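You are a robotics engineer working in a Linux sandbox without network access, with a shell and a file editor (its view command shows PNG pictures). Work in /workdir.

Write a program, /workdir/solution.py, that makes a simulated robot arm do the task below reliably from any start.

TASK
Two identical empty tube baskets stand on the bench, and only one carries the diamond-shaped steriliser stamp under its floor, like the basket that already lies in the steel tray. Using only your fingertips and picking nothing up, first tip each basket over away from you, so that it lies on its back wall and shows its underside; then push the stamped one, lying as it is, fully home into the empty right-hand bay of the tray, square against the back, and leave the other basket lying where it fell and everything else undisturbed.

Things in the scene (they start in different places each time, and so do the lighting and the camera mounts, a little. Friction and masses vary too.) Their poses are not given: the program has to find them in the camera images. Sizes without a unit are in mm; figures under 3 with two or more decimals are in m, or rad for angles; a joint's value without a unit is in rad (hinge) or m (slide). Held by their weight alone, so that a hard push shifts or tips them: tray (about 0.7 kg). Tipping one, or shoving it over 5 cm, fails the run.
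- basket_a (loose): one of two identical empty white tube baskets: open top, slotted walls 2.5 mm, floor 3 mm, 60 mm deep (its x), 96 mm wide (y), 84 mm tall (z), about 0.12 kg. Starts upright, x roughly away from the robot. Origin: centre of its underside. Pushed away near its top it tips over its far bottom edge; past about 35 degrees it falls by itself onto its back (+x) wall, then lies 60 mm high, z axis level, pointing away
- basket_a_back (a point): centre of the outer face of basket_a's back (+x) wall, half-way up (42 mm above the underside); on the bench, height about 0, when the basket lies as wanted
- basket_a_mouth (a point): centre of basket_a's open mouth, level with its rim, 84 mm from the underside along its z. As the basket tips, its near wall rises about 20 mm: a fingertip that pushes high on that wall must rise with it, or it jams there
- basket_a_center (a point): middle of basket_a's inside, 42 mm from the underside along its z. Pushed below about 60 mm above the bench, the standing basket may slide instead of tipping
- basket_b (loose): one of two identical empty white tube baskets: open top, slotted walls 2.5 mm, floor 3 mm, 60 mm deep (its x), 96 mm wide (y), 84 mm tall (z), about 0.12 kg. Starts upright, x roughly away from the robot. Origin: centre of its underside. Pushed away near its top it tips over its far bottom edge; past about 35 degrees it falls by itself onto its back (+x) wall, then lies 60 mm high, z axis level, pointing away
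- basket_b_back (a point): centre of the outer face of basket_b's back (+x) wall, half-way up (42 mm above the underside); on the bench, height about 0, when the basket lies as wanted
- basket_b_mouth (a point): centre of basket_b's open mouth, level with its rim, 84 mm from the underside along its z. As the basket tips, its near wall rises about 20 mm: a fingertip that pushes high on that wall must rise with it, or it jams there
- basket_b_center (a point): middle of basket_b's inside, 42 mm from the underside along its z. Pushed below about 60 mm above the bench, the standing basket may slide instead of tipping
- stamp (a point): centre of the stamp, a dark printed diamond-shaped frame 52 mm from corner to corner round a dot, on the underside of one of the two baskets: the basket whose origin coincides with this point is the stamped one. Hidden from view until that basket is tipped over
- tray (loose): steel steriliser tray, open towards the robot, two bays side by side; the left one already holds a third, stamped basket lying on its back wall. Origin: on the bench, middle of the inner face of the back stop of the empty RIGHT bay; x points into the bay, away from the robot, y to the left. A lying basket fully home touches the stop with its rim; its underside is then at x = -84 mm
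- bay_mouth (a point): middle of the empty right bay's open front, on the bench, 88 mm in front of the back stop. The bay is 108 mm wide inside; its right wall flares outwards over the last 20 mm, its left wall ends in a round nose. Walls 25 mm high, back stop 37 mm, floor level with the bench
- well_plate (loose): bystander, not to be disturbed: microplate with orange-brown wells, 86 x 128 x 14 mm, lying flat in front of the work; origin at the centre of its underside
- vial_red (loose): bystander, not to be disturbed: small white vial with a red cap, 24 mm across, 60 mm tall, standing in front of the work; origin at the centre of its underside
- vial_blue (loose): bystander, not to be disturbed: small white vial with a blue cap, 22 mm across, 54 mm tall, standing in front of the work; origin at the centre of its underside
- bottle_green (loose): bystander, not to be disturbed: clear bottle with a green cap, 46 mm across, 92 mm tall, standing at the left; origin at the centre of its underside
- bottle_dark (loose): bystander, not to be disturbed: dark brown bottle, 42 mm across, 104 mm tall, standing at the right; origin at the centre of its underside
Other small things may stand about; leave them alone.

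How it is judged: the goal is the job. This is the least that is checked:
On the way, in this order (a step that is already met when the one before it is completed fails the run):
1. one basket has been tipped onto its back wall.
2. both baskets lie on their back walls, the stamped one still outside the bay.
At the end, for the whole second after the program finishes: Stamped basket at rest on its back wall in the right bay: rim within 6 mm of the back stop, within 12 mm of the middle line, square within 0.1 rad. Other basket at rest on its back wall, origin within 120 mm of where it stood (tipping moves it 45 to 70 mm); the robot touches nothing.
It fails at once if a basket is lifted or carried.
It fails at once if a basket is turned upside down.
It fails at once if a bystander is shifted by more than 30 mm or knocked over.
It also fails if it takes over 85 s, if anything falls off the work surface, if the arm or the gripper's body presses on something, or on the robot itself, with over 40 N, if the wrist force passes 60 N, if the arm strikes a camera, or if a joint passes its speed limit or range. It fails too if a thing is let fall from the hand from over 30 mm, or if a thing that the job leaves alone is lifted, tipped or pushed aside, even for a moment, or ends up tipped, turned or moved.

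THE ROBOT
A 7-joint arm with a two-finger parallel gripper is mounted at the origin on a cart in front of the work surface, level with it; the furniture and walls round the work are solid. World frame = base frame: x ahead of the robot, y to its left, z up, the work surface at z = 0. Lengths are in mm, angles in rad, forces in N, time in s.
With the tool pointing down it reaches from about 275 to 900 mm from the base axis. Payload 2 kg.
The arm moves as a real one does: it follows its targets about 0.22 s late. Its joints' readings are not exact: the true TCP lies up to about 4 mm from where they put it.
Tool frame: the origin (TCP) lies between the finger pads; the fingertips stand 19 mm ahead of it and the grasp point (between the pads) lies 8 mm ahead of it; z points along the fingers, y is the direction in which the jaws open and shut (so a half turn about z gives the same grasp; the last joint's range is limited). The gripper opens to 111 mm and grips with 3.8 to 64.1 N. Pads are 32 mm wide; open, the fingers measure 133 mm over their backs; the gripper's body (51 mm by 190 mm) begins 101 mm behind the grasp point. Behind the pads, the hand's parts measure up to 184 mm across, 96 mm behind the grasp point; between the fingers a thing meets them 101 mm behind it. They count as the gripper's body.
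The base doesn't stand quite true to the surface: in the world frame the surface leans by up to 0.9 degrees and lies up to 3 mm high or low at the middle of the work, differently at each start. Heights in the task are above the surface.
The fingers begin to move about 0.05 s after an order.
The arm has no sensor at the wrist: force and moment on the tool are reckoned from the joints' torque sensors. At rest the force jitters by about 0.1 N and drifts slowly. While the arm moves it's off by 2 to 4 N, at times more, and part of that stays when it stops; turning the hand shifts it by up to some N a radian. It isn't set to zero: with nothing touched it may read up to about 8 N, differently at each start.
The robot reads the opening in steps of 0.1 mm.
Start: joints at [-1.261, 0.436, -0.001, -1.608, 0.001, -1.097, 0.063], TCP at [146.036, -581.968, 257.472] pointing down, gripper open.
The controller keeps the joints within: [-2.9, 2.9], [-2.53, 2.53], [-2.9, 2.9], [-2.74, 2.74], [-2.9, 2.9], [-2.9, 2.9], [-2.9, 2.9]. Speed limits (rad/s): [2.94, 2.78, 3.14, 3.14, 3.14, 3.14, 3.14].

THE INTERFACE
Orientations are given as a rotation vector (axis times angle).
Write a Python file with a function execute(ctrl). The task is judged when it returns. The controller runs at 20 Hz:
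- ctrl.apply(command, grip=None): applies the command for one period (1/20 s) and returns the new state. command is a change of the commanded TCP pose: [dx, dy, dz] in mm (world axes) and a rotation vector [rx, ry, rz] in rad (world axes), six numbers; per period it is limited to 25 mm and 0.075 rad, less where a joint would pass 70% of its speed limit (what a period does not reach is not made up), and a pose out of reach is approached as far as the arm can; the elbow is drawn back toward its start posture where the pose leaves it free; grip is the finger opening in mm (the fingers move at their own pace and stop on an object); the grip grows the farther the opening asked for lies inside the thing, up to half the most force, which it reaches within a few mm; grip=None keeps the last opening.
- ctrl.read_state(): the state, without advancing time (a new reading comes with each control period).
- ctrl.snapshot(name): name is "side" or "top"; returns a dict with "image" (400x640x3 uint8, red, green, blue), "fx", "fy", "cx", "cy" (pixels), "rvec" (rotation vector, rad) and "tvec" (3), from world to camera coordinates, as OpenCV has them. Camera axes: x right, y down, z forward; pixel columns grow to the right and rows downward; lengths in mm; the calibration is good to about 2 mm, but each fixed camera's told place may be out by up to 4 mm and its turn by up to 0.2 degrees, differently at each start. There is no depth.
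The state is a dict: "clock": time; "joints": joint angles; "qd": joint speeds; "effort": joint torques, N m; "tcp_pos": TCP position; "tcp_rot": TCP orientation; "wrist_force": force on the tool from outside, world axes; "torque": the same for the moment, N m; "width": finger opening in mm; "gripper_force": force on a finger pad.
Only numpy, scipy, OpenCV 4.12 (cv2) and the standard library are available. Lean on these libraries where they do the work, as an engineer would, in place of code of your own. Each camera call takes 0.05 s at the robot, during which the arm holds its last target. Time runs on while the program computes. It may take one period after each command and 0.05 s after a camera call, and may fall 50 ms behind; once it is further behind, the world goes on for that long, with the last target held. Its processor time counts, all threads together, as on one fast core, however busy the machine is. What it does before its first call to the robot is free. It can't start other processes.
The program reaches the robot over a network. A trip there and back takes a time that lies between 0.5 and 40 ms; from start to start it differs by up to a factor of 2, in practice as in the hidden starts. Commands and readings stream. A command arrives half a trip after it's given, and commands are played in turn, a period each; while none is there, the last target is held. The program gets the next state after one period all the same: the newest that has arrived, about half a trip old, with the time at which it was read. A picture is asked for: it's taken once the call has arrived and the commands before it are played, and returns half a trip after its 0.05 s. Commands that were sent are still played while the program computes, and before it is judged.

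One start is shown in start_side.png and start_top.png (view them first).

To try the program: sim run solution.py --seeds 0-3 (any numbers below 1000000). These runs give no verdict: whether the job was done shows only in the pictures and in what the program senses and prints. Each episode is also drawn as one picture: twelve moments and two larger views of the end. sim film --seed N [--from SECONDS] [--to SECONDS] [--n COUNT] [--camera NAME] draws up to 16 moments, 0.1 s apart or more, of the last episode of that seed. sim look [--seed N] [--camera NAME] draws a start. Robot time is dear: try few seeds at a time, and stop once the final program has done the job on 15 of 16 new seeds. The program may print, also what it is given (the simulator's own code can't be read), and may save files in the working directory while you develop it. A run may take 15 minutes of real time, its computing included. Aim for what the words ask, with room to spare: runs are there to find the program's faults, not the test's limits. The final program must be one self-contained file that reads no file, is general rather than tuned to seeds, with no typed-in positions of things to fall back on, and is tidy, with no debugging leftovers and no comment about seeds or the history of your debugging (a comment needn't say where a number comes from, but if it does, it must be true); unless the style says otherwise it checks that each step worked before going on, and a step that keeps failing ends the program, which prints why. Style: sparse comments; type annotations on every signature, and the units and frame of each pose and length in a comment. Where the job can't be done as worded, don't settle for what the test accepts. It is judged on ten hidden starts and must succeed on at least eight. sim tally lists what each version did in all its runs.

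View /workdir/start_side.png

View /workdir/start_top.png

```bash
cd /workdir; ls -la; sim --help; sim run --help; sim look --help; sim film --help; nproc; python3 -c "import matplotlib, PIL"
```

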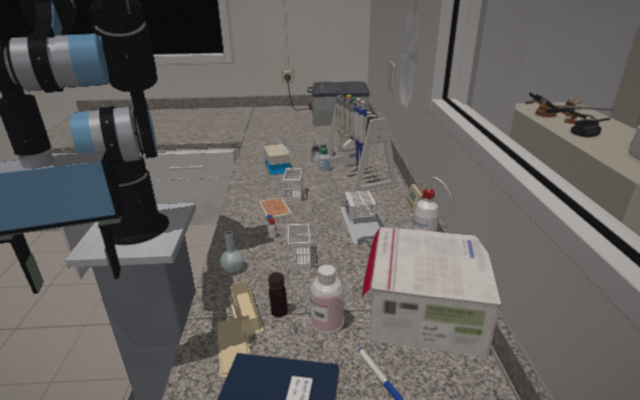

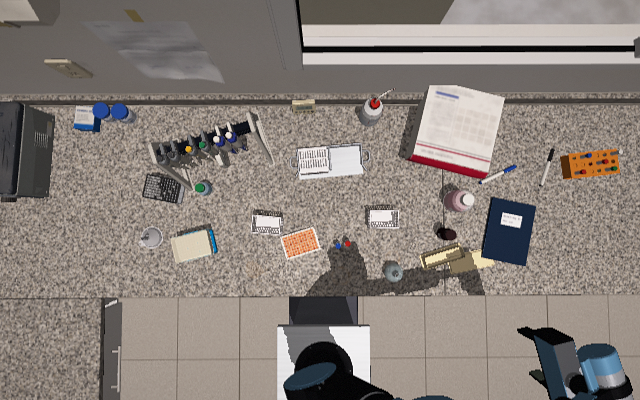

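```text
total 812
drwxr-xr-x  3 agent agent   4096 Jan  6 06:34 .
drwxr-xr-x 23 root  root    4096 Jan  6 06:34 ..
drwxr-xr-x  2 agent agent   4096 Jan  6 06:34 pics
-rw-r--r--  1 agent agent 342798 Jan  1  1970 start_side.png
-rw-r--r--  1 agent agent 472117 Jan  1  1970 start_top.png
usage: sim [-h] {run,look,film,tally} ...

positional arguments:
  {run,look,film,tally}

options:
  -h, --help            show this help message and exit
usage: sim run [-h] [--seeds SEEDS] [--film] program

positional arguments:
  program

options:
  -h, --help     show this help message and exit
  --seeds SEEDS
  --film
usage: sim look [-h] [--seed SEED] [--camera CAMERA]

options:
  -h, --help       show this help message and exit
  --seed SEED
  --camera CAMERA
usage: sim film [-h] [--seed SEED] [--from START] [--to STOP] [--n N]
                [--camera CAMERA]

options:
  -h, --help       show this help message and exit
  --seed SEED
  --from START
  --to STOP
  --n N
  --camera CAMERA
4
Traceback (most recent call last):
  File "<string>", line 1, in <module>
    import matplotlib, PIL
ModuleNotFoundError: No module named 'matplotlib'
```

```bash
cd /workdir; python3 -c "
import cv2
t=cv2.imread('start_top.png');s=cv2.imread('start_side.png')
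cv2.imwrite('zt.png',cv2.resize(t[120:280,230:430],None,fx=6,fy=6,interpolation=cv2.INTER_CUBIC))
cv2.imwrite('zs.png',cv2.resize(s[140:300,230:430],None,fx=6,fy=6,interpolation=cv2.INTER_CUBIC))
"; sim look --seed 1; sim look --seed 2 --camera top; ls pics; sim tally
```

View /workdir/zt.png

View /workdir/zs.png

```text
picture: /workdir/pics/look_1.png
picture: /workdir/pics/look_2.png
look_1.png
look_2.png
no runs yet
```

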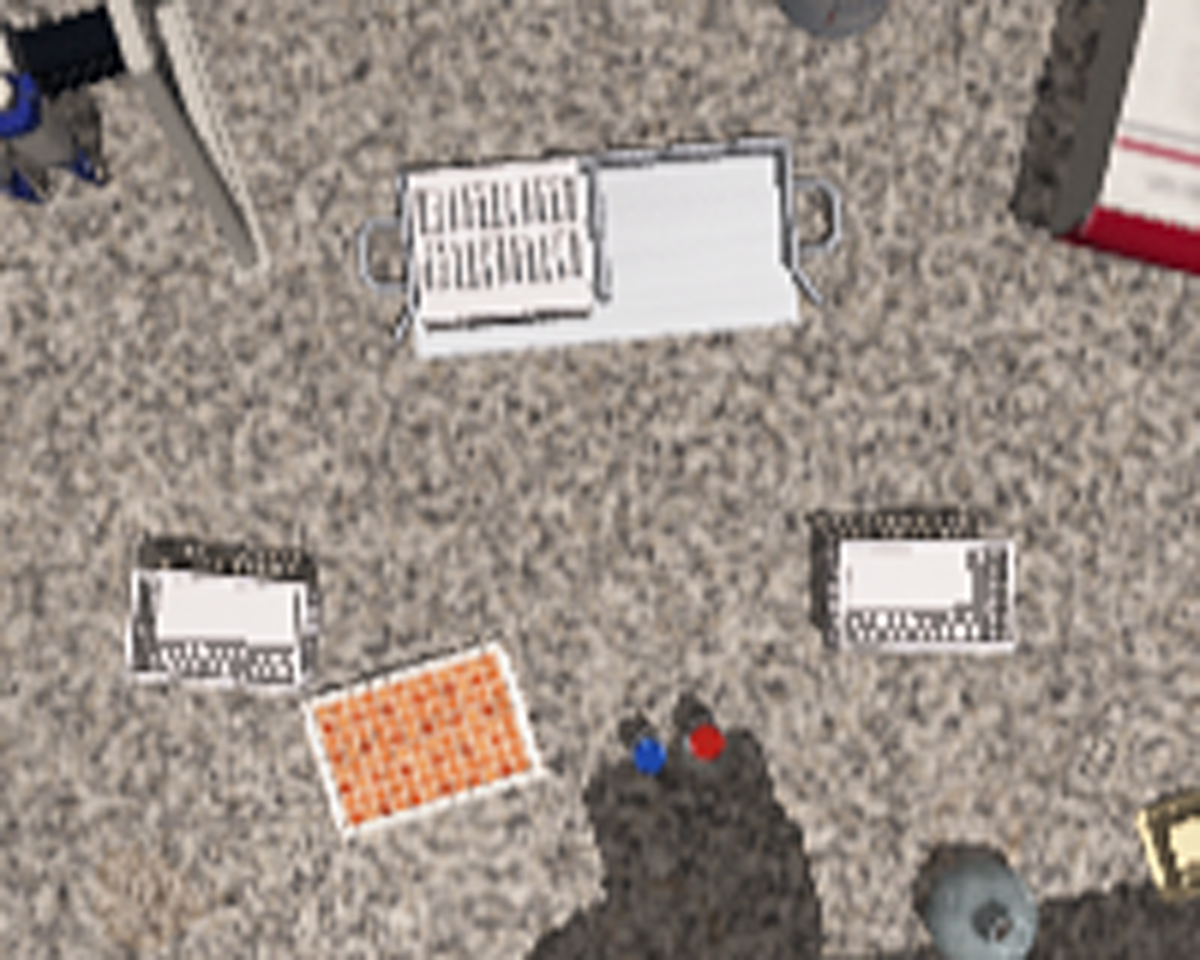

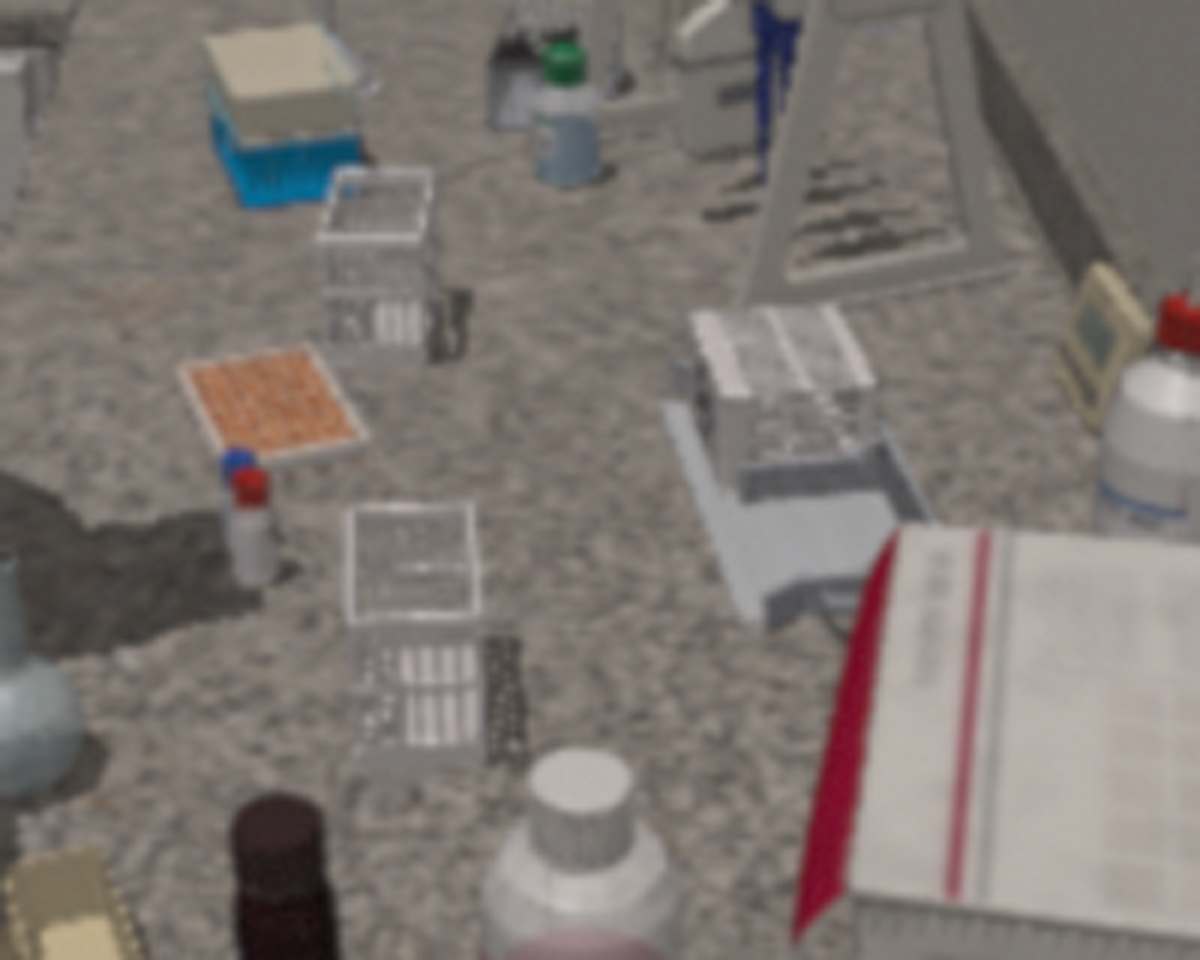

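```bash
cd /workdir; mkdir -p d; cat > grab.py <<'E'
import numpy as np, pickle, time, cv2, os
def execute(ctrl):
    out={}
    for n in ("top","side"):
        out[n]=[ctrl.snapshot(n) for _ in range(3)]
        s=out[n][0]
        R=cv2.Rodrigues(np.array(s["rvec"],float))[0]
        print(n,s["fx"],s["fy"],s["cx"],s["cy"],-R.T@np.array(s["tvec"]),R[2])
    out["state"]=ctrl.read_state(); print(out["state"])
    k=len([f for f in os.listdir("/workdir/d") if f.startswith("g")])
    pickle.dump(out,open(f"/workdir/d/g{k}_{time.time_ns()%100000}.pkl","wb"))
E
sim run grab.py --seeds 0-5; ls d pics
```

View /workdir/pics/look_1.png

```text
seed 0: ran (1.7 s)
  peaks (forces smoothed over 0.04 s; joint_speed as a share of its limit): {'wrist_N': 0.04, 'joint_speed': 0.0}
  printed:
    top 407.85598292549463 407.85598292549463 324.557485575385 195.88323688854317 [ 538.25293797   12.23780266 1393.17506712] [ 0.05800056  0.00687992 -0.99829284]
    side 424.87180926522103 424.87180926522103 322.3735006797184 200.58143851608128 [  510.26005297 -1164.94674257   678.96478191] [ 0.06668147  0.8878065  -0.45536051]
    {'clock': 0.3917, 'joints': array([-1.26060353e+00,  4.36302832e-01, -1.16150339e-03, -1.60902126e+00,
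            7.33405291e-04, -1.09712640e+00,  6.29975503e-02]), 'qd': array([ 2.11502275e-04, -8.44720068e-05, -1.94781122e-04,  3.58323338e-04,
           -1.65794159e-05,  1.84298906e-04,  4.21307962e-04]), 'effort': array([ -2.34452283, -48.36084146,  -4.0785076 ,  17.89932715,
            -1.69908451,   1.0187545 ,   0.16136974]), 'tcp_pos': array([ 145.95788189, -581.52904125,  257.15422479]), 'tcp_rot': array([-2.47653469e+00,  1.93196837e+00,  9.68760552e-04]), 'wrist_force': array([ 2.68669332,  3.82133835, -6.31745993]), 'torque': array([ 0.65696909, -0.1454419 ,  0.18419766]), 'gripper_force': 0.0, 'width': 111.13199999999999}
seed 1: ran (1.73 s)
  peaks (forces smoothed over 0.04 s; joint_speed as a share of its limit): {'wrist_N': 0.02, 'joint_speed': 0.0}
  printed:
    top 407.85598292549463 407.85598292549463 324.557485575385 195.88323688854317 [ 557.37770829   13.56347897 1388.04609861] [ 0.02108872 -0.00871167 -0.99973965]
    side 424.87180926522103 424.87180926522103 322.3735006797184 200.58143851608128 [  536.43359758 -1153.45384227   710.7008373 ] [ 0.04725932  0.86909652 -0.49237973]
    {'clock': 0.425, 'joints': array([-1.26060627e+00,  4.36312897e-01, -1.12851894e-03, -1.60819810e+00,
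            7.28189412e-04, -1.09711676e+00,  6.30020584e-02]), 'qd': array([-0.00035675, -0.00014231, -0.00033902,  0.00071064,  0.00029813,
            0.00022784,  0.00029584]), 'effort': array([  0.9717555 , -46.34283732,  -1.94002302,  14.60966373,
            -0.478364  ,  -0.5556638 ,   0.08479924]), 'tcp_pos': array([ 146.10718745, -581.94541916,  257.45571522]), 'tcp_rot': array([-2.47691921e+00,  1.93221756e+00, -1.06482476e-04]), 'wrist_force': array([ 0.17158848, -4.41547899, -1.80123056]), 'torque': array([ 0.03413218, -0.01961429,  0.03317256]), 'gripper_force': 0.0, 'width': 111.13199999999999}
seed 2: ran (1.7 s)
  peaks (forces smoothed over 0.04 s; joint_speed as a share of its limit): {'wrist_N': 0.02, 'joint_speed': 0.0}
  printed:
    top 407.85598292549463 407.85598292549463 324.557485575385 195.88323688854317 [ 520.92818722   -8.85751002 1413.232422  ] [ 0.0575275   0.01274133 -0.99826261]
    side 424.87180926522103 424.87180926522103 322.3735006797184 200.58143851608128 [  530.29590496 -1167.57721808   690.73382596] [ 0.06220391  0.89104895 -0.44962477]
    {'clock': 0.3917, 'joints': array([-1.26060494e+00,  4.36970806e-01, -1.13971761e-03, -1.60820900e+00,
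            7.16268816e-04, -1.09713623e+00,  6.29938202e-02]), 'qd': array([ 0.00022323, -0.00031718,  0.00021494, -0.00015313,  0.00016197,
           -0.00037268, -0.00118499]), 'effort': array([-8.33009362e-02, -4.23590050e+01, -2.52158859e+00,  1.71300756e+01,
           -1.32702490e+00, -8.49280551e-02,  1.27950150e-02]), 'tcp_pos': array([ 146.08438132, -581.90399666,  257.05884226]), 'tcp_rot': array([-2.47662815e+00,  1.93198095e+00,  8.00379249e-04]), 'wrist_force': array([-0.11812913, -0.93613073, -5.51349983]), 'torque': array([ 0.09964068, -0.43591632,  0.07088149]), 'gripper_force': 0.0, 'width': 111.13199999999999}
seed 3: ran (1.68 s)
  peaks (forces smoothed over 0.04 s; joint_speed as a share of its limit): {'wrist_N': 0.03, 'joint_speed': 0.0}
  printed:
    top 407.85598292549463 407.85598292549463 324.557485575385 195.88323688854317 [ 5.19180351e+02 -7.74716755e-01  1.40595717e+03] [ 0.05632727  0.00789672 -0.99838113]
    side 424.87180926522103 424.87180926522103 322.3735006797184 200.58143851608128 [  499.39360247 -1166.67389789   691.13759493] [ 0.08227031  0.8796523  -0.4684479 ]
    {'clock': 0.375, 'joints': array([-1.26058967e+00,  4.36313859e-01, -1.12035318e-03, -1.60900601e+00,
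            7.27197928e-04, -1.09711911e+00,  6.30096626e-02]), 'qd': array([ 2.55159485e-04, -2.89200706e-04, -1.99401166e-04,  1.64456762e-04,
           -2.93957129e-04,  2.19775440e-04,  3.40631601e-05]), 'effort': array([-2.28071666e+00, -4.39391239e+01, -3.40239395e+00,  1.33346023e+01,
           -1.03075672e+00,  2.09790260e-02,  5.09617631e-02]), 'tcp_pos': array([ 145.99079628, -581.53469842,  257.15139024]), 'tcp_rot': array([-2.47657257e+00,  1.93191449e+00,  9.43377029e-04]), 'wrist_force': array([2.08205922, 0.52201884, 1.374712  ]), 'torque': array([-0.02058084, -0.13185262,  0.08643251]), 'gripper_force': 0.0, 'width': 111.13199999999999}
seed 4: ran (1.67 s)
  peaks (forces smoothed over 0.04 s; joint_speed as a share of its limit): {'wrist_N': 0.03, 'joint_speed': 0.0}
  printed:
    top 407.85598292549463 407.85598292549463 324.557485575385 195.88323688854317 [ 554.1368309    14.58935824 1388.42405383] [ 0.05155868 -0.01141107 -0.99860477]
    side 424.87180926522103 424.87180926522103 322.3735006797184 200.58143851608128 [  523.01490454 -1150.18979745   716.27442189] [ 0.06932544  0.87606132 -0.47719025]
    {'clock': 0.3667, 'joints': array([-1.26060875e+00,  4.36949687e-01, -1.14178544e-03, -1.60901566e+00,
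            7.16332200e-04, -1.09711325e+00,  6.29985093e-02]), 'qd': array([-0.00018004, -0.00062232,  0.00036022,  0.00216809,  0.00037999,
           -0.0024986 , -0.00069597]), 'effort': array([  3.6441078 , -39.94518617,   1.03768752,  14.79100516,
             0.85131055,   0.11833845,   0.30623978]), 'tcp_pos': array([ 145.95363025, -581.50637985,  256.76898399]), 'tcp_rot': array([-2.47627879e+00,  1.93173003e+00,  1.78985938e-03]), 'wrist_force': array([-6.0226159 , -1.03869568, -1.60031096]), 'torque': array([-0.20661405,  0.80898068,  0.26095969]), 'gripper_force': 0.0, 'width': 111.13199999999999}
seed 5: ran (1.69 s)
  peaks (forces smoothed over 0.04 s; joint_speed as a share of its limit): {'wrist_N': 0.03, 'joint_speed': 0.0}
  printed:
    top 407.85598292549463 407.85598292549463 324.557485575385 195.88323688854317 [ 516.10798439   -6.75737112 1413.4945599 ] [ 0.06575703  0.00906969 -0.99779444]
    side 424.87180926522103 424.87180926522103 322.3735006797184 200.58143851608128 [  539.85466823 -1172.87206017   677.74660183] [ 0.04195077  0.89217192 -0.4497437 ]
    {'clock': 0.3833, 'joints': array([-1.26058599e+00,  4.36965394e-01, -1.12872066e-03, -1.60819783e+00,
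            7.30893231e-04, -1.09715305e+00,  6.29968955e-02]), 'qd': array([-0.00015732,  0.00031388, -0.00062497, -0.00070481, -0.00041564,
            0.00014761,  0.00050525]), 'effort': array([  0.92643426, -38.43752645,  -1.32443473,  12.99354938,
            -0.41681484,  -1.88482105,  -0.69912646]), 'tcp_pos': array([ 146.10593887, -581.89940622,  257.06503041]), 'tcp_rot': array([-2.47663507e+00,  1.93194814e+00,  7.85045841e-04]), 'wrist_force': array([ 0.22603637, -4.15891912, -1.00192964]), 'torque': array([-1.47079344,  0.0383141 , -0.61769822]), 'gripper_force': 0.0, 'width': 111.13199999999999}
6 run
d:
g0_40120.pkl
g1_1143.pkl
g2_22049.pkl
g3_39648.pkl
g4_96958.pkl
g5_53006.pkl

pics:
look_1.png
look_2.png
```

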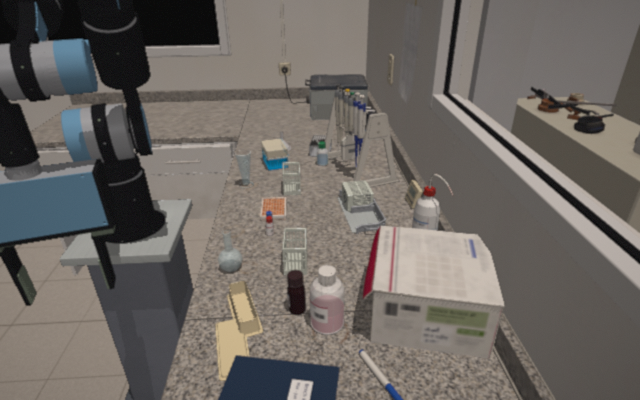

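```bash
cd /workdir; cat > util.py <<'E'
import numpy as np, cv2, pickle, glob
def proj(s,P):
    R=cv2.Rodrigues(np.array(s["rvec"],float))[0]
    q=np.asarray(P,float)@R.T+np.asarray(s["tvec"]).ravel()
    return np.stack([s["fx"]*q[...,0]/q[...,2]+s["cx"],s["fy"]*q[...,1]/q[...,2]+s["cy"]],-1)
def ortho(s,z=0,x=(300,850),y=(-400,400),r=1.0,img=None):
    X,Y=np.meshgrid(np.arange(x[1],x[0],-r),np.arange(y[1],y[0],-r),indexing='ij')
    uv=proj(s,np.stack([X,Y,X*0+z],-1)).astype('f4')
    return cv2.remap(s["image"] if img is None else img,uv[...,0],uv[...,1],cv2.INTER_CUBIC)[...,::-1].copy()
def load(p): return pickle.load(open(p,'rb'))
E
python3 -c "
from util import *
ims=[]
for f in sorted(glob.glob('d/g*')):
    d=load(f); o=ortho(d['top'][0]); 
    print(np.std(d['top'][0]['image'].astype(float)-d['top'][1]['image']),np.std(d['side'][0]['image'].astype(float)-d['side'][1]['image']))
    for x in range(300,850,100): cv2.line(o,(0,850-x),(20,850-x),(0,255,255));cv2.putText(o,str(x),(22,850-x),0,.4,(0,255,255))
    for y in range(-300,400,100): cv2.line(o,(400-y,0),(400-y,20),(0,255,255));cv2.putText(o,str(y),(400-y,30),0,.4,(0,255,255))
    ims.append(o)
cv2.imwrite('o.png',np.vstack([np.hstack(ims[i:i+2]) for i in (0,2,4)]))
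"
```

View /workdir/o.png

```text
1.4783441538882427 1.3512687146526967
1.4306516553050361 1.349940319851353
1.459560604985481 1.3559258599726038
1.4629511955709797 1.3534238292860874
1.4857916080186682 1.3769732608456797
1.4489744617214484 1.3509647278597454
```

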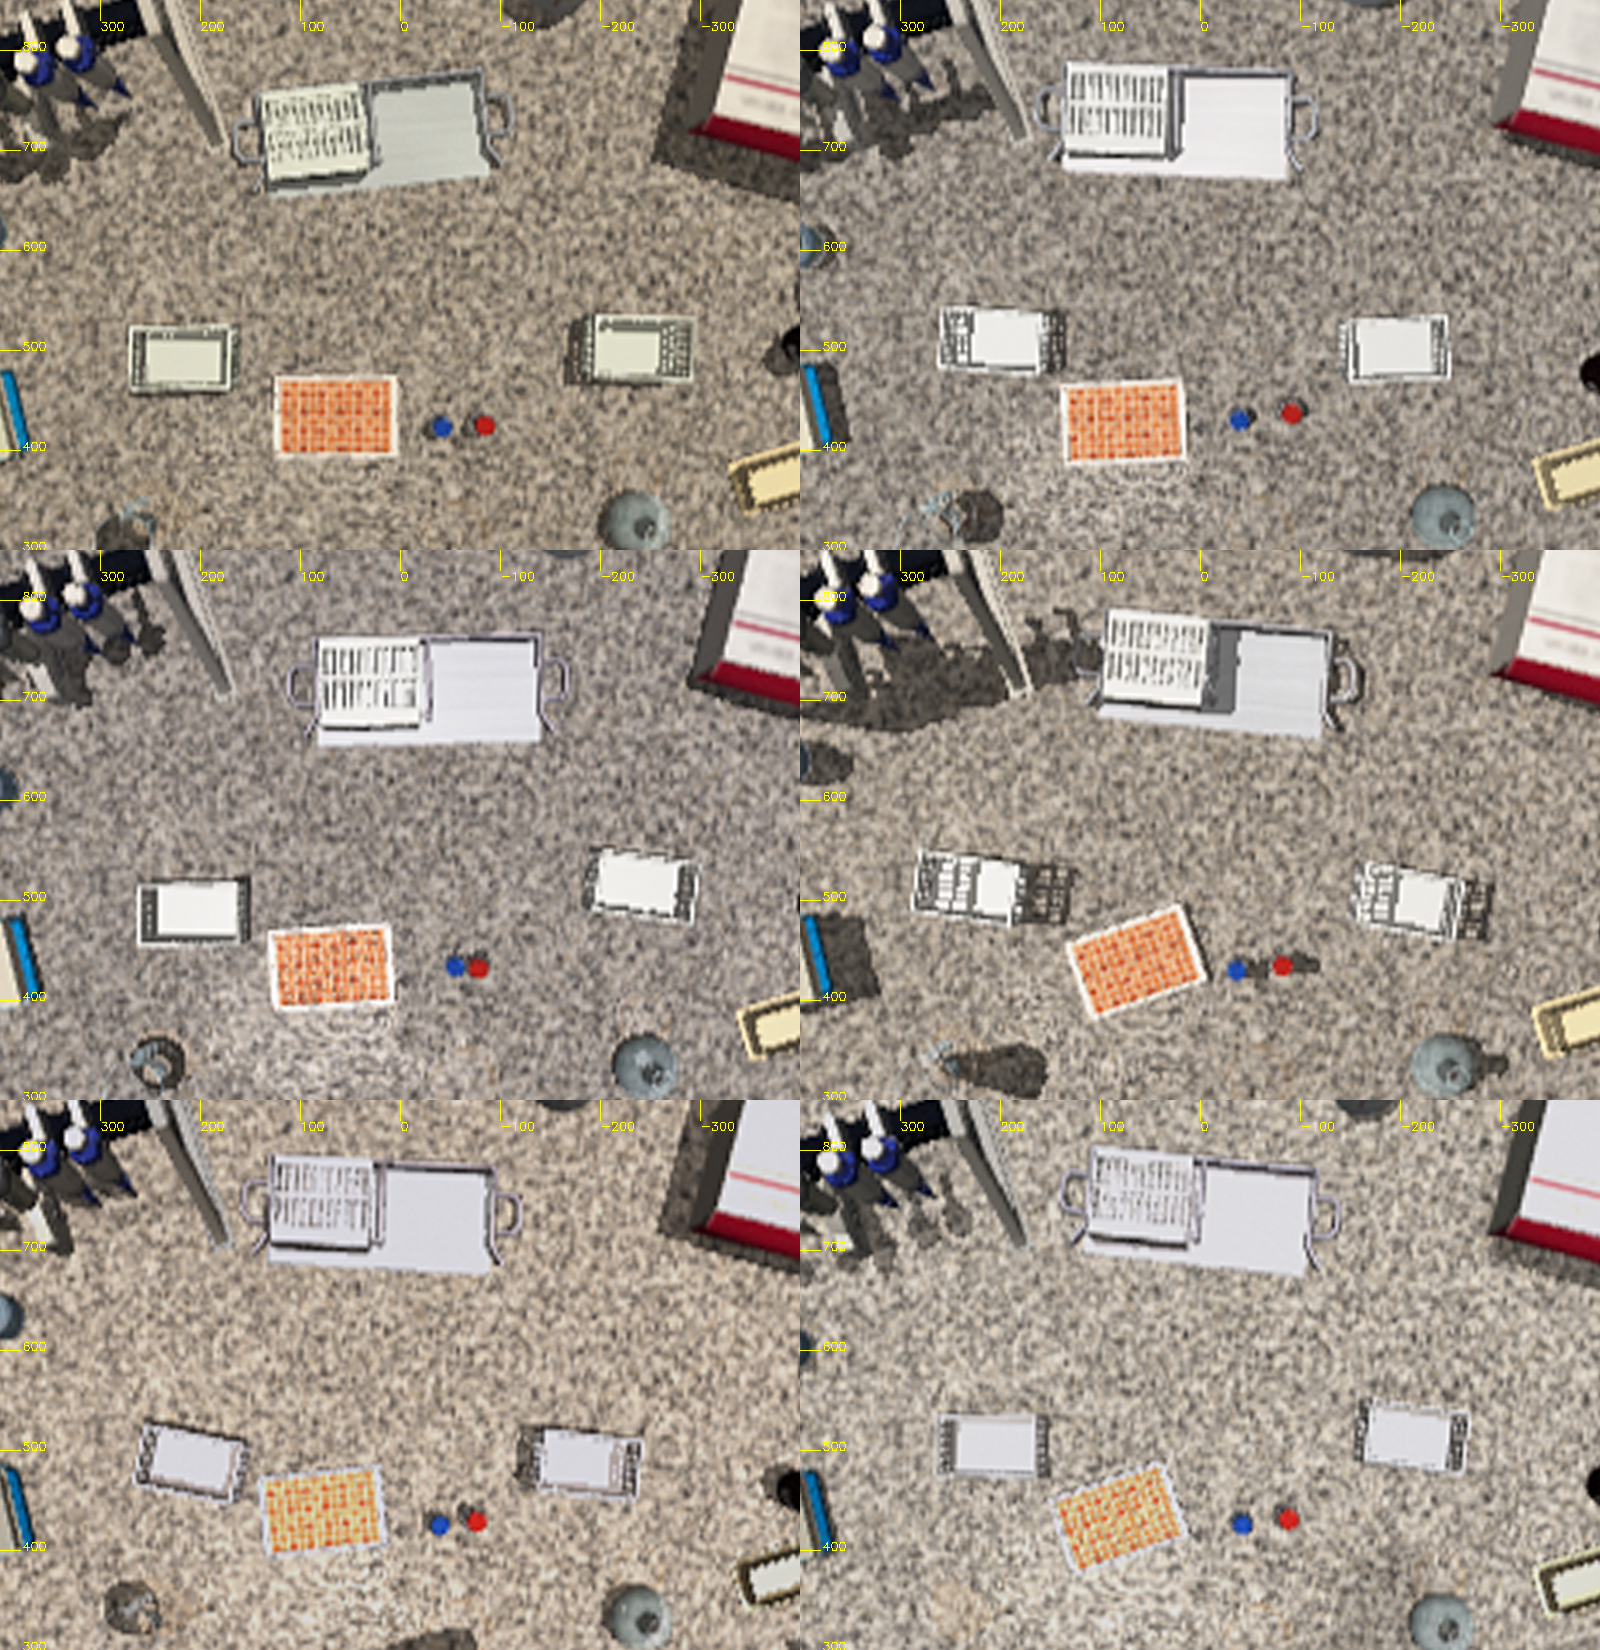

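```bash
cd /workdir; python3 -c "
from util import *
ims=[];sd=[]
for f in sorted(glob.glob('d/g*')):
    d=load(f); s=d['top'][0]; im=np.mean([k['image'] for k in d['top']],0).astype('u1')
    ims.append(ortho(s,0,(630,830),(-190,190),0.5,im))
    s=d['side'][0]; im=np.mean([k['image'] for k in d['side']],0).astype('u1')
    u,v=proj(s,[720,20,30]).astype(int)
    sd.append(cv2.resize(np.clip(im[v-32:v+32,u-32:u+32,::-1]*1.3,0,255).astype('u1'),None,fx=8,fy=8,interpolation=cv2.INTER_CUBIC))
cv2.imwrite('o.png',np.vstack([np.hstack(ims[i:i+2]) for i in (0,2,4)]))
cv2.imwrite('o2.png',np.vstack([np.hstack(sd[i:i+3]) for i in (0,3)]))
"
```

View /workdir/o.png

View /workdir/o2.png

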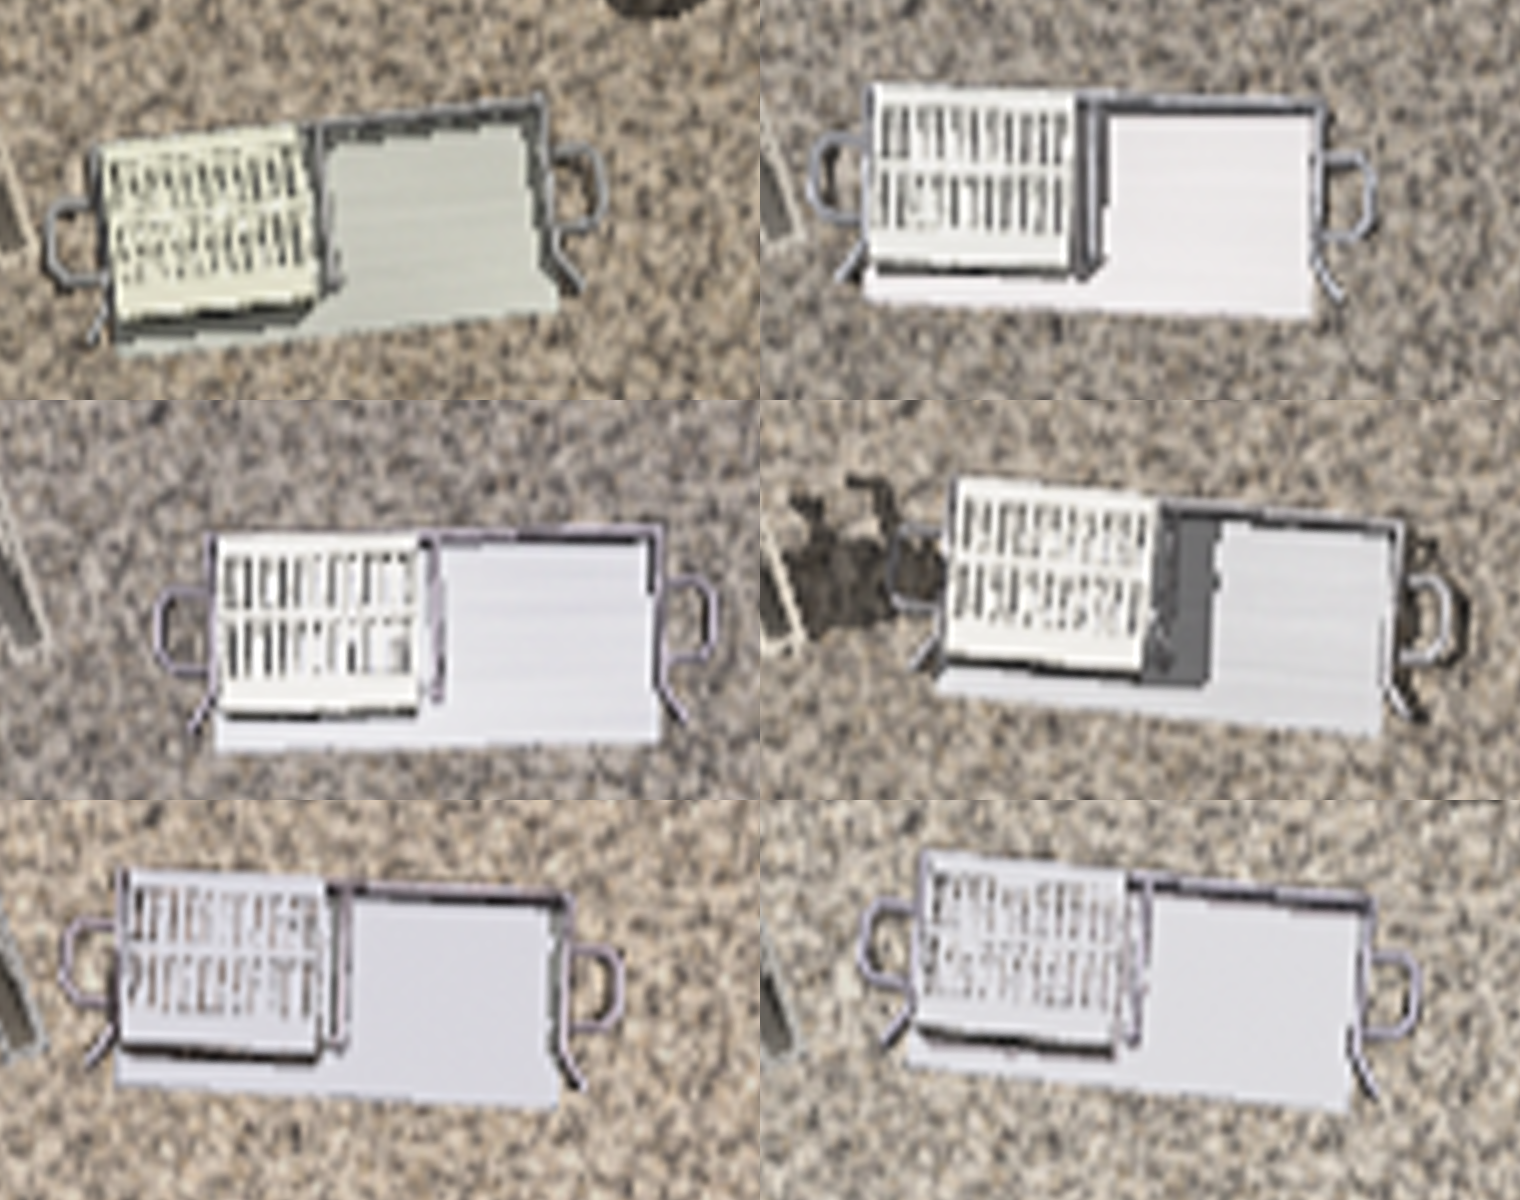

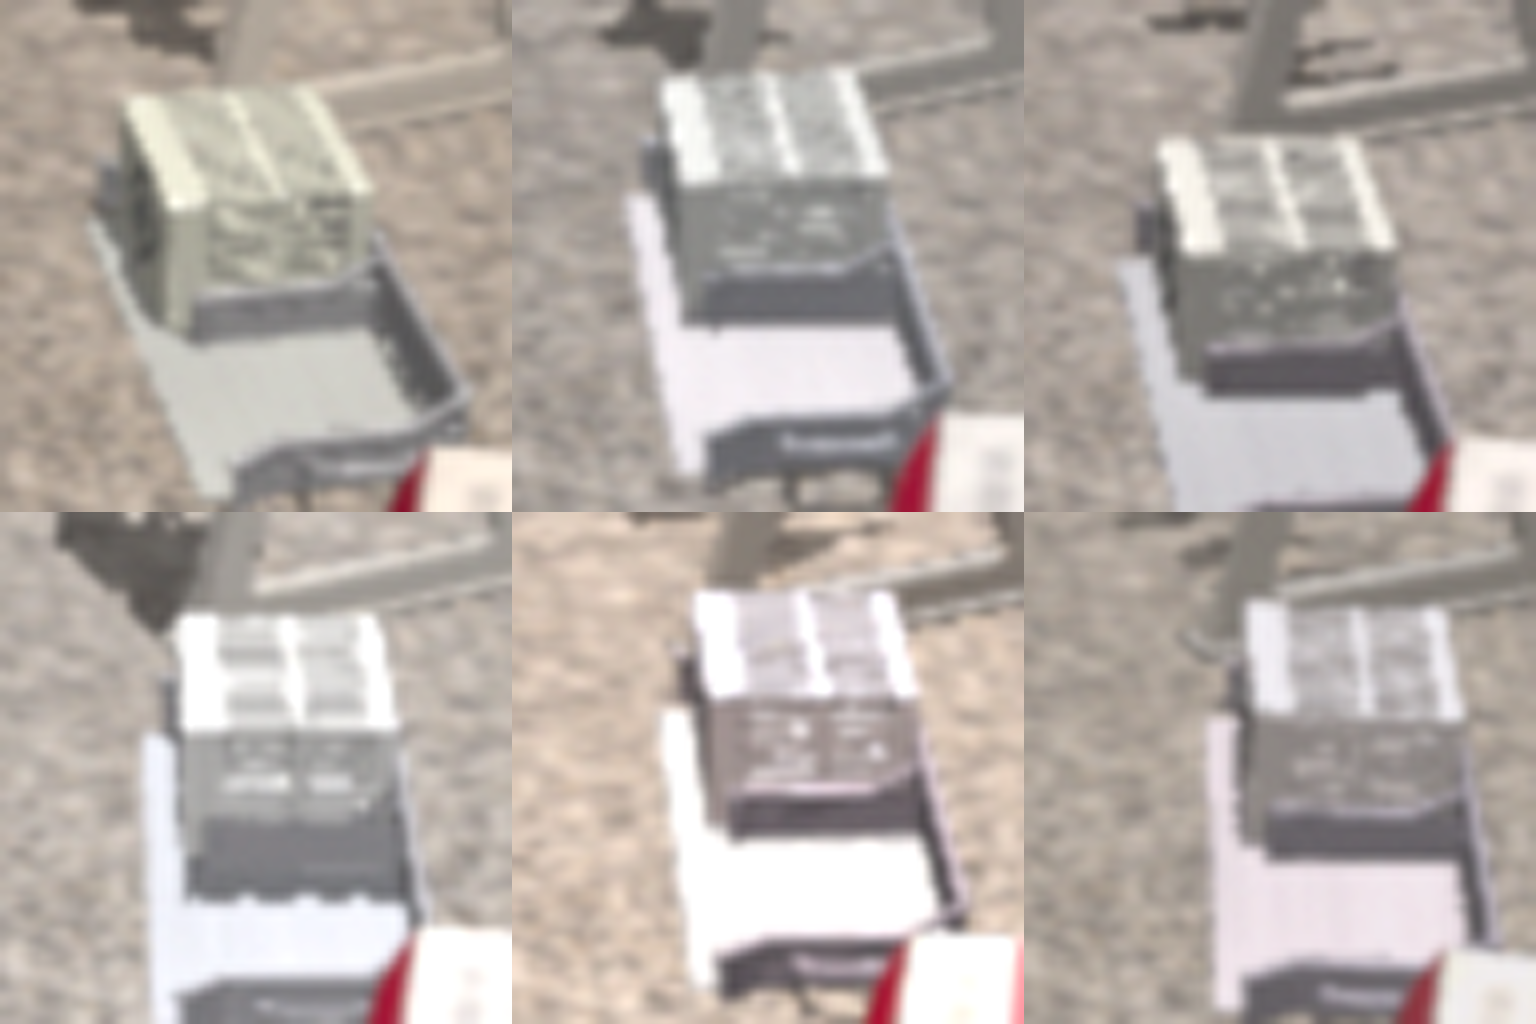

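```bash
cd /workdir; mkdir -p L; for s in $(seq 100 139); do for c in top side; do sim look --seed $s --camera $c >/dev/null; cp pics/look_$s.png L/${c}_$s.png; done; rm pics/look_$s.png; done
cat > mk.py <<'E'
from util import *
ref=load(sorted(glob.glob('d/g*'))[1])
sift=cv2.SIFT_create(contrastThreshold=0.01)
def back(s,uv,z=0):
    R=cv2.Rodrigues(np.array(s["rvec"],float))[0];C=-R.T@np.array(s['tvec'])
    d=np.c_[(uv[:,0]-s['cx'])/s['fx'],(uv[:,1]-s['cy'])/s['fy'],np.ones(len(uv))]@R
    return C+d*((z-C[2])/d[:,2])[:,None]
out=[]
for seed in range(100,140):
    e={}
    for c in('top','side'):
        r=ref[c][0]; im=cv2.imread(f'L/{c}_{seed}.png')[...,::-1].copy()
        k1,d1=sift.detectAndCompute(r['image'],None);k2,d2=sift.detectAndCompute(im,None)
        m=[a for a,b in cv2.BFMatcher().knnMatch(d1,d2,k=2) if a.distance<.8*b.distance]
        P=back(r,np.array([k1[a.queryIdx].pt for a in m]));u=np.array([k2[a.trainIdx].pt for a in m])
        ok=(P[:,0]>260)&(P[:,0]<880)&(abs(P[:,1])<1100)
        K=np.array([[r['fx'],0,r['cx']],[0,r['fy'],r['cy']],[0,0,1]])
        H,i=cv2.findHomography(P[ok,:2],u[ok],cv2.RANSAC,0.6);i=i.ravel()>0
        _,rv,tv=cv2.solvePnP(P[ok][i],u[ok][i],K,None,np.array(r['rvec']).copy(),np.array(r['tvec']).copy(),True)
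        e[c]=dict(r,image=im,rvec=rv.ravel(),tvec=tv.ravel())
        print(seed,c,i.sum(),(-cv2.Rodrigues(rv)[0].T@tv.ravel()).round(),end=' | ')
    print(); out.append(e)
out=[{c:load(f)[c][0] for c in('top','side')} for f in sorted(glob.glob('d/g*'))]+out
pickle.dump(out,open('set.pkl','wb'))
ims=[ortho(e['top'],0,(300,850),(-450,450),2.25) for e in out[6:]]
cv2.imwrite('o.png',np.vstack([np.hstack(ims[i:i+5]) for i in range(0,40,5)]))
E
python3 mk.py
```

View /workdir/o.png

```text
cp: cannot stat 'pics/look_100.png': No such file or directory
cp: cannot stat 'pics/look_100.png': No such file or directory
rm: cannot remove 'pics/look_100.png': No such file or directory
cp: cannot stat 'pics/look_101.png': No such file or directory
cp: cannot stat 'pics/look_101.png': No such file or directory
rm: cannot remove 'pics/look_101.png': No such file or directory
cp: cannot stat 'pics/look_102.png': No such file or directory
cp: cannot stat 'pics/look_102.png': No such file or directory
rm: cannot remove 'pics/look_102.png': No such file or directory
cp: cannot stat 'pics/look_103.png': No such file or directory
cp: cannot stat 'pics/look_103.png': No such file or directory
rm: cannot remove 'pics/look_103.png': No such file or directory
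cp: cannot stat 'pics/look_104.png': No such file or directory
cp: cannot stat 'pics/look_104.png': No such file or directory
rm: cannot remove 'pics/look_104.png': No such file or directory
cp: cannot stat 'pics/look_105.png': No such file or directory
cp: cannot stat 'pics/look_105.png': No such file or directory
rm: cannot remove 'pics/look_105.png': No such file or directory
cp: cannot stat 'pics/look_106.png': No such file or directory
cp: cannot stat 'pics/look_106.png': No such file or directory
rm: cannot remove 'pics/look_106.png': No such file or directory
cp: cannot stat 'pics/look_107.png': No such file or directory
cp: cannot stat 'pics/look_107.png': No such file or directory
rm: cannot remove 'pics/look_107.png': No such file or directory
cp: cannot stat 'pics/look_108.png': No such file or directory
cp: cannot stat 'pics/look_108.png': No such file or directory
rm: cannot remove 'pics/look_108.png': No such file or directory
cp: cannot stat 'pics/look_109.png': No such file or directory
cp: cannot stat 'pics/look_109.png': No such file or directory
rm: cannot remove 'pics/look_109.png': No such file or directory
cp: cannot stat 'pics/look_110.png': No such file or directory
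cp: cannot stat 'pics/look_110.png': No such file or directory
rm: cannot remove 'pics/look_110.png': No such file or directory
cp: cannot stat 'pics/look_111.png': No such file or directory
cp: cannot stat 'pics/look_111.png': No such file or directory
rm: cannot remove 'pics/look_111.png': No such file or directory
cp: cannot stat 'pics/look_112.png': No such file or directory
cp: cannot stat 'pics/look_112.png': No such file or directory
rm: cannot remove 'pics/look_112.png': No such file or directory
cp: cannot stat 'pics/look_113.png': No such file or directory
cp: cannot stat 'pics/look_113.png': No such file or directory
rm: cannot remove 'pics/look_113.png': No such file or directory
cp: cannot stat 'pics/look_114.png': No such file or directory
cp: cannot stat 'pics/look_114.png': No such file or directory
rm: cannot remove 'pics/look_114.png': No such file or directory
cp: cannot stat 'pics/look_115.png': No such file or directory
cp: cannot stat 'pics/look_115.png': No such file or directory
rm: cannot remove 'pics/look_115.png': No such file or directory
cp: cannot stat 'pics/look_116.png': No such file or directory
cp: cannot stat 'pics/look_116.png': No such file or directory
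rm: cannot remove 'pics/look_116.png': No such file or directory
cp: cannot stat 'pics/look_117.png': No such file or directory
cp: cannot stat 'pics/look_117.png': No such file or directory
rm: cannot remove 'pics/look_117.png': No such file or directory
cp: cannot stat 'pics/look_118.png': No such file or directory
cp: cannot stat 'pics/look_118.png': No such file or directory
rm: cannot remove 'pics/look_118.png': No such file or directory
cp: cannot stat 'pics/look_119.png': No such file or directory
cp: cannot stat 'pics/look_119.png': No such file or directory
rm: cannot remove 'pics/look_119.png': No such file or directory
cp: cannot stat 'pics/look_120.png': No such file or directory
cp: cannot stat 'pics/look_120.png': No such file or directory
rm: cannot remove 'pics/look_120.png': No such file or directory
cp: cannot stat 'pics/look_121.png': No such file or directory
cp: cannot stat 'pics/look_121.png': No such file or directory
rm: cannot remove 'pics/look_121.png': No such file or directory
cp: cannot stat 'pics/look_122.png': No such file or directory
cp: cannot stat 'pics/look_122.png': No such file or directory
rm: cannot remove 'pics/look_122.png': No such file or directory
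cp: cannot stat 'pics/look_123.png': No such file or directory
cp: cannot stat 'pics/look_123.png': No such file or directory
rm: cannot remove 'pics/look_123.png': No such file or directory
cp: cannot stat 'pics/look_124.png': No such file or directory
cp: cannot stat 'pics/look_124.png': No such file or directory
rm: cannot remove 'pics/look_124.png': No such file or directory
cp: cannot stat 'pics/look_125.png': No such file or directory
cp: cannot stat 'pics/look_125.png': No such file or directory
rm: cannot remove 'pics/look_125.png': No such file or directory
cp: cannot stat 'pics/look_126.png': No such file or directory
cp: cannot stat 'pics/look_126.png': No such file or directory
rm: cannot remove 'pics/look_126.png': No such file or directory
cp: cannot stat 'pics/look_127.png': No such file or directory
cp: cannot stat 'pics/look_127.png': No such file or directory
rm: cannot remove 'pics/look_127.png': No such file or directory
cp: cannot stat 'pics/look_128.png': No such file or directory
cp: cannot stat 'pics/look_128.png': No such file or directory
rm: cannot remove 'pics/look_128.png': No such file or directory
cp: cannot stat 'pics/look_129.png': No such file or directory
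cp: cannot stat 'pics/look_129.png': No such file or directory
rm: cannot remove 'pics/look_129.png': No such file or directory
cp: cannot stat 'pics/look_130.png': No such file or directory
cp: cannot stat 'pics/look_130.png': No such file or directory
rm: cannot remove 'pics/look_130.png': No such file or directory
cp: cannot stat 'pics/look_131.png': No such file or directory
cp: cannot stat 'pics/look_131.png': No such file or directory
rm: cannot remove 'pics/look_131.png': No such file or directory
cp: cannot stat 'pics/look_132.png': No such file or directory
cp: cannot stat 'pics/look_132.png': No such file or directory
rm: cannot remove 'pics/look_132.png': No such file or directory
cp: cannot stat 'pics/look_133.png': No such file or directory
cp: cannot stat 'pics/look_133.png': No such file or directory
rm: cannot remove 'pics/look_133.png': No such file or directory
cp: cannot stat 'pics/look_134.png': No such file or directory
cp: cannot stat 'pics/look_134.png': No such file or directory
rm: cannot remove 'pics/look_134.png': No such file or directory
cp: cannot stat 'pics/look_135.png': No such file or directory
cp: cannot stat 'pics/look_135.png': No such file or directory
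rm: cannot remove 'pics/look_135.png': No such file or directory
cp: cannot stat 'pics/look_136.png': No such file or directory
cp: cannot stat 'pics/look_136.png': No such file or directory
rm: cannot remove 'pics/look_136.png': No such file or directory
cp: cannot stat 'pics/look_137.png': No such file or directory
cp: cannot stat 'pics/look_137.png': No such file or directory
rm: cannot remove 'pics/look_137.png': No such file or directory
cp: cannot stat 'pics/look_138.png': No such file or directory
cp: cannot stat 'pics/look_138.png': No such file or directory
rm: cannot remove 'pics/look_138.png': No such file or directory
cp: cannot stat 'pics/look_139.png': No such file or directory
cp: cannot stat 'pics/look_139.png': No such file or directory
rm: cannot remove 'pics/look_139.png': No such file or directory
[ WARN:0@0.026] global loadsave.cpp:275 findDecoder imread_('L/top_100.png'): can't open/read file: check file path/integrity
Traceback (most recent call last):
  File "/workdir/mk.py", line 12, in <module>
    r=ref[c][0]; im=cv2.imread(f'L/{c}_{seed}.png')[...,::-1].copy()
                    ~~~~~~~~~~~~~~~~~~~~~~~~~~~~~~~^^^^^^^^^^
TypeError: 'NoneType' object is not subscriptable
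```

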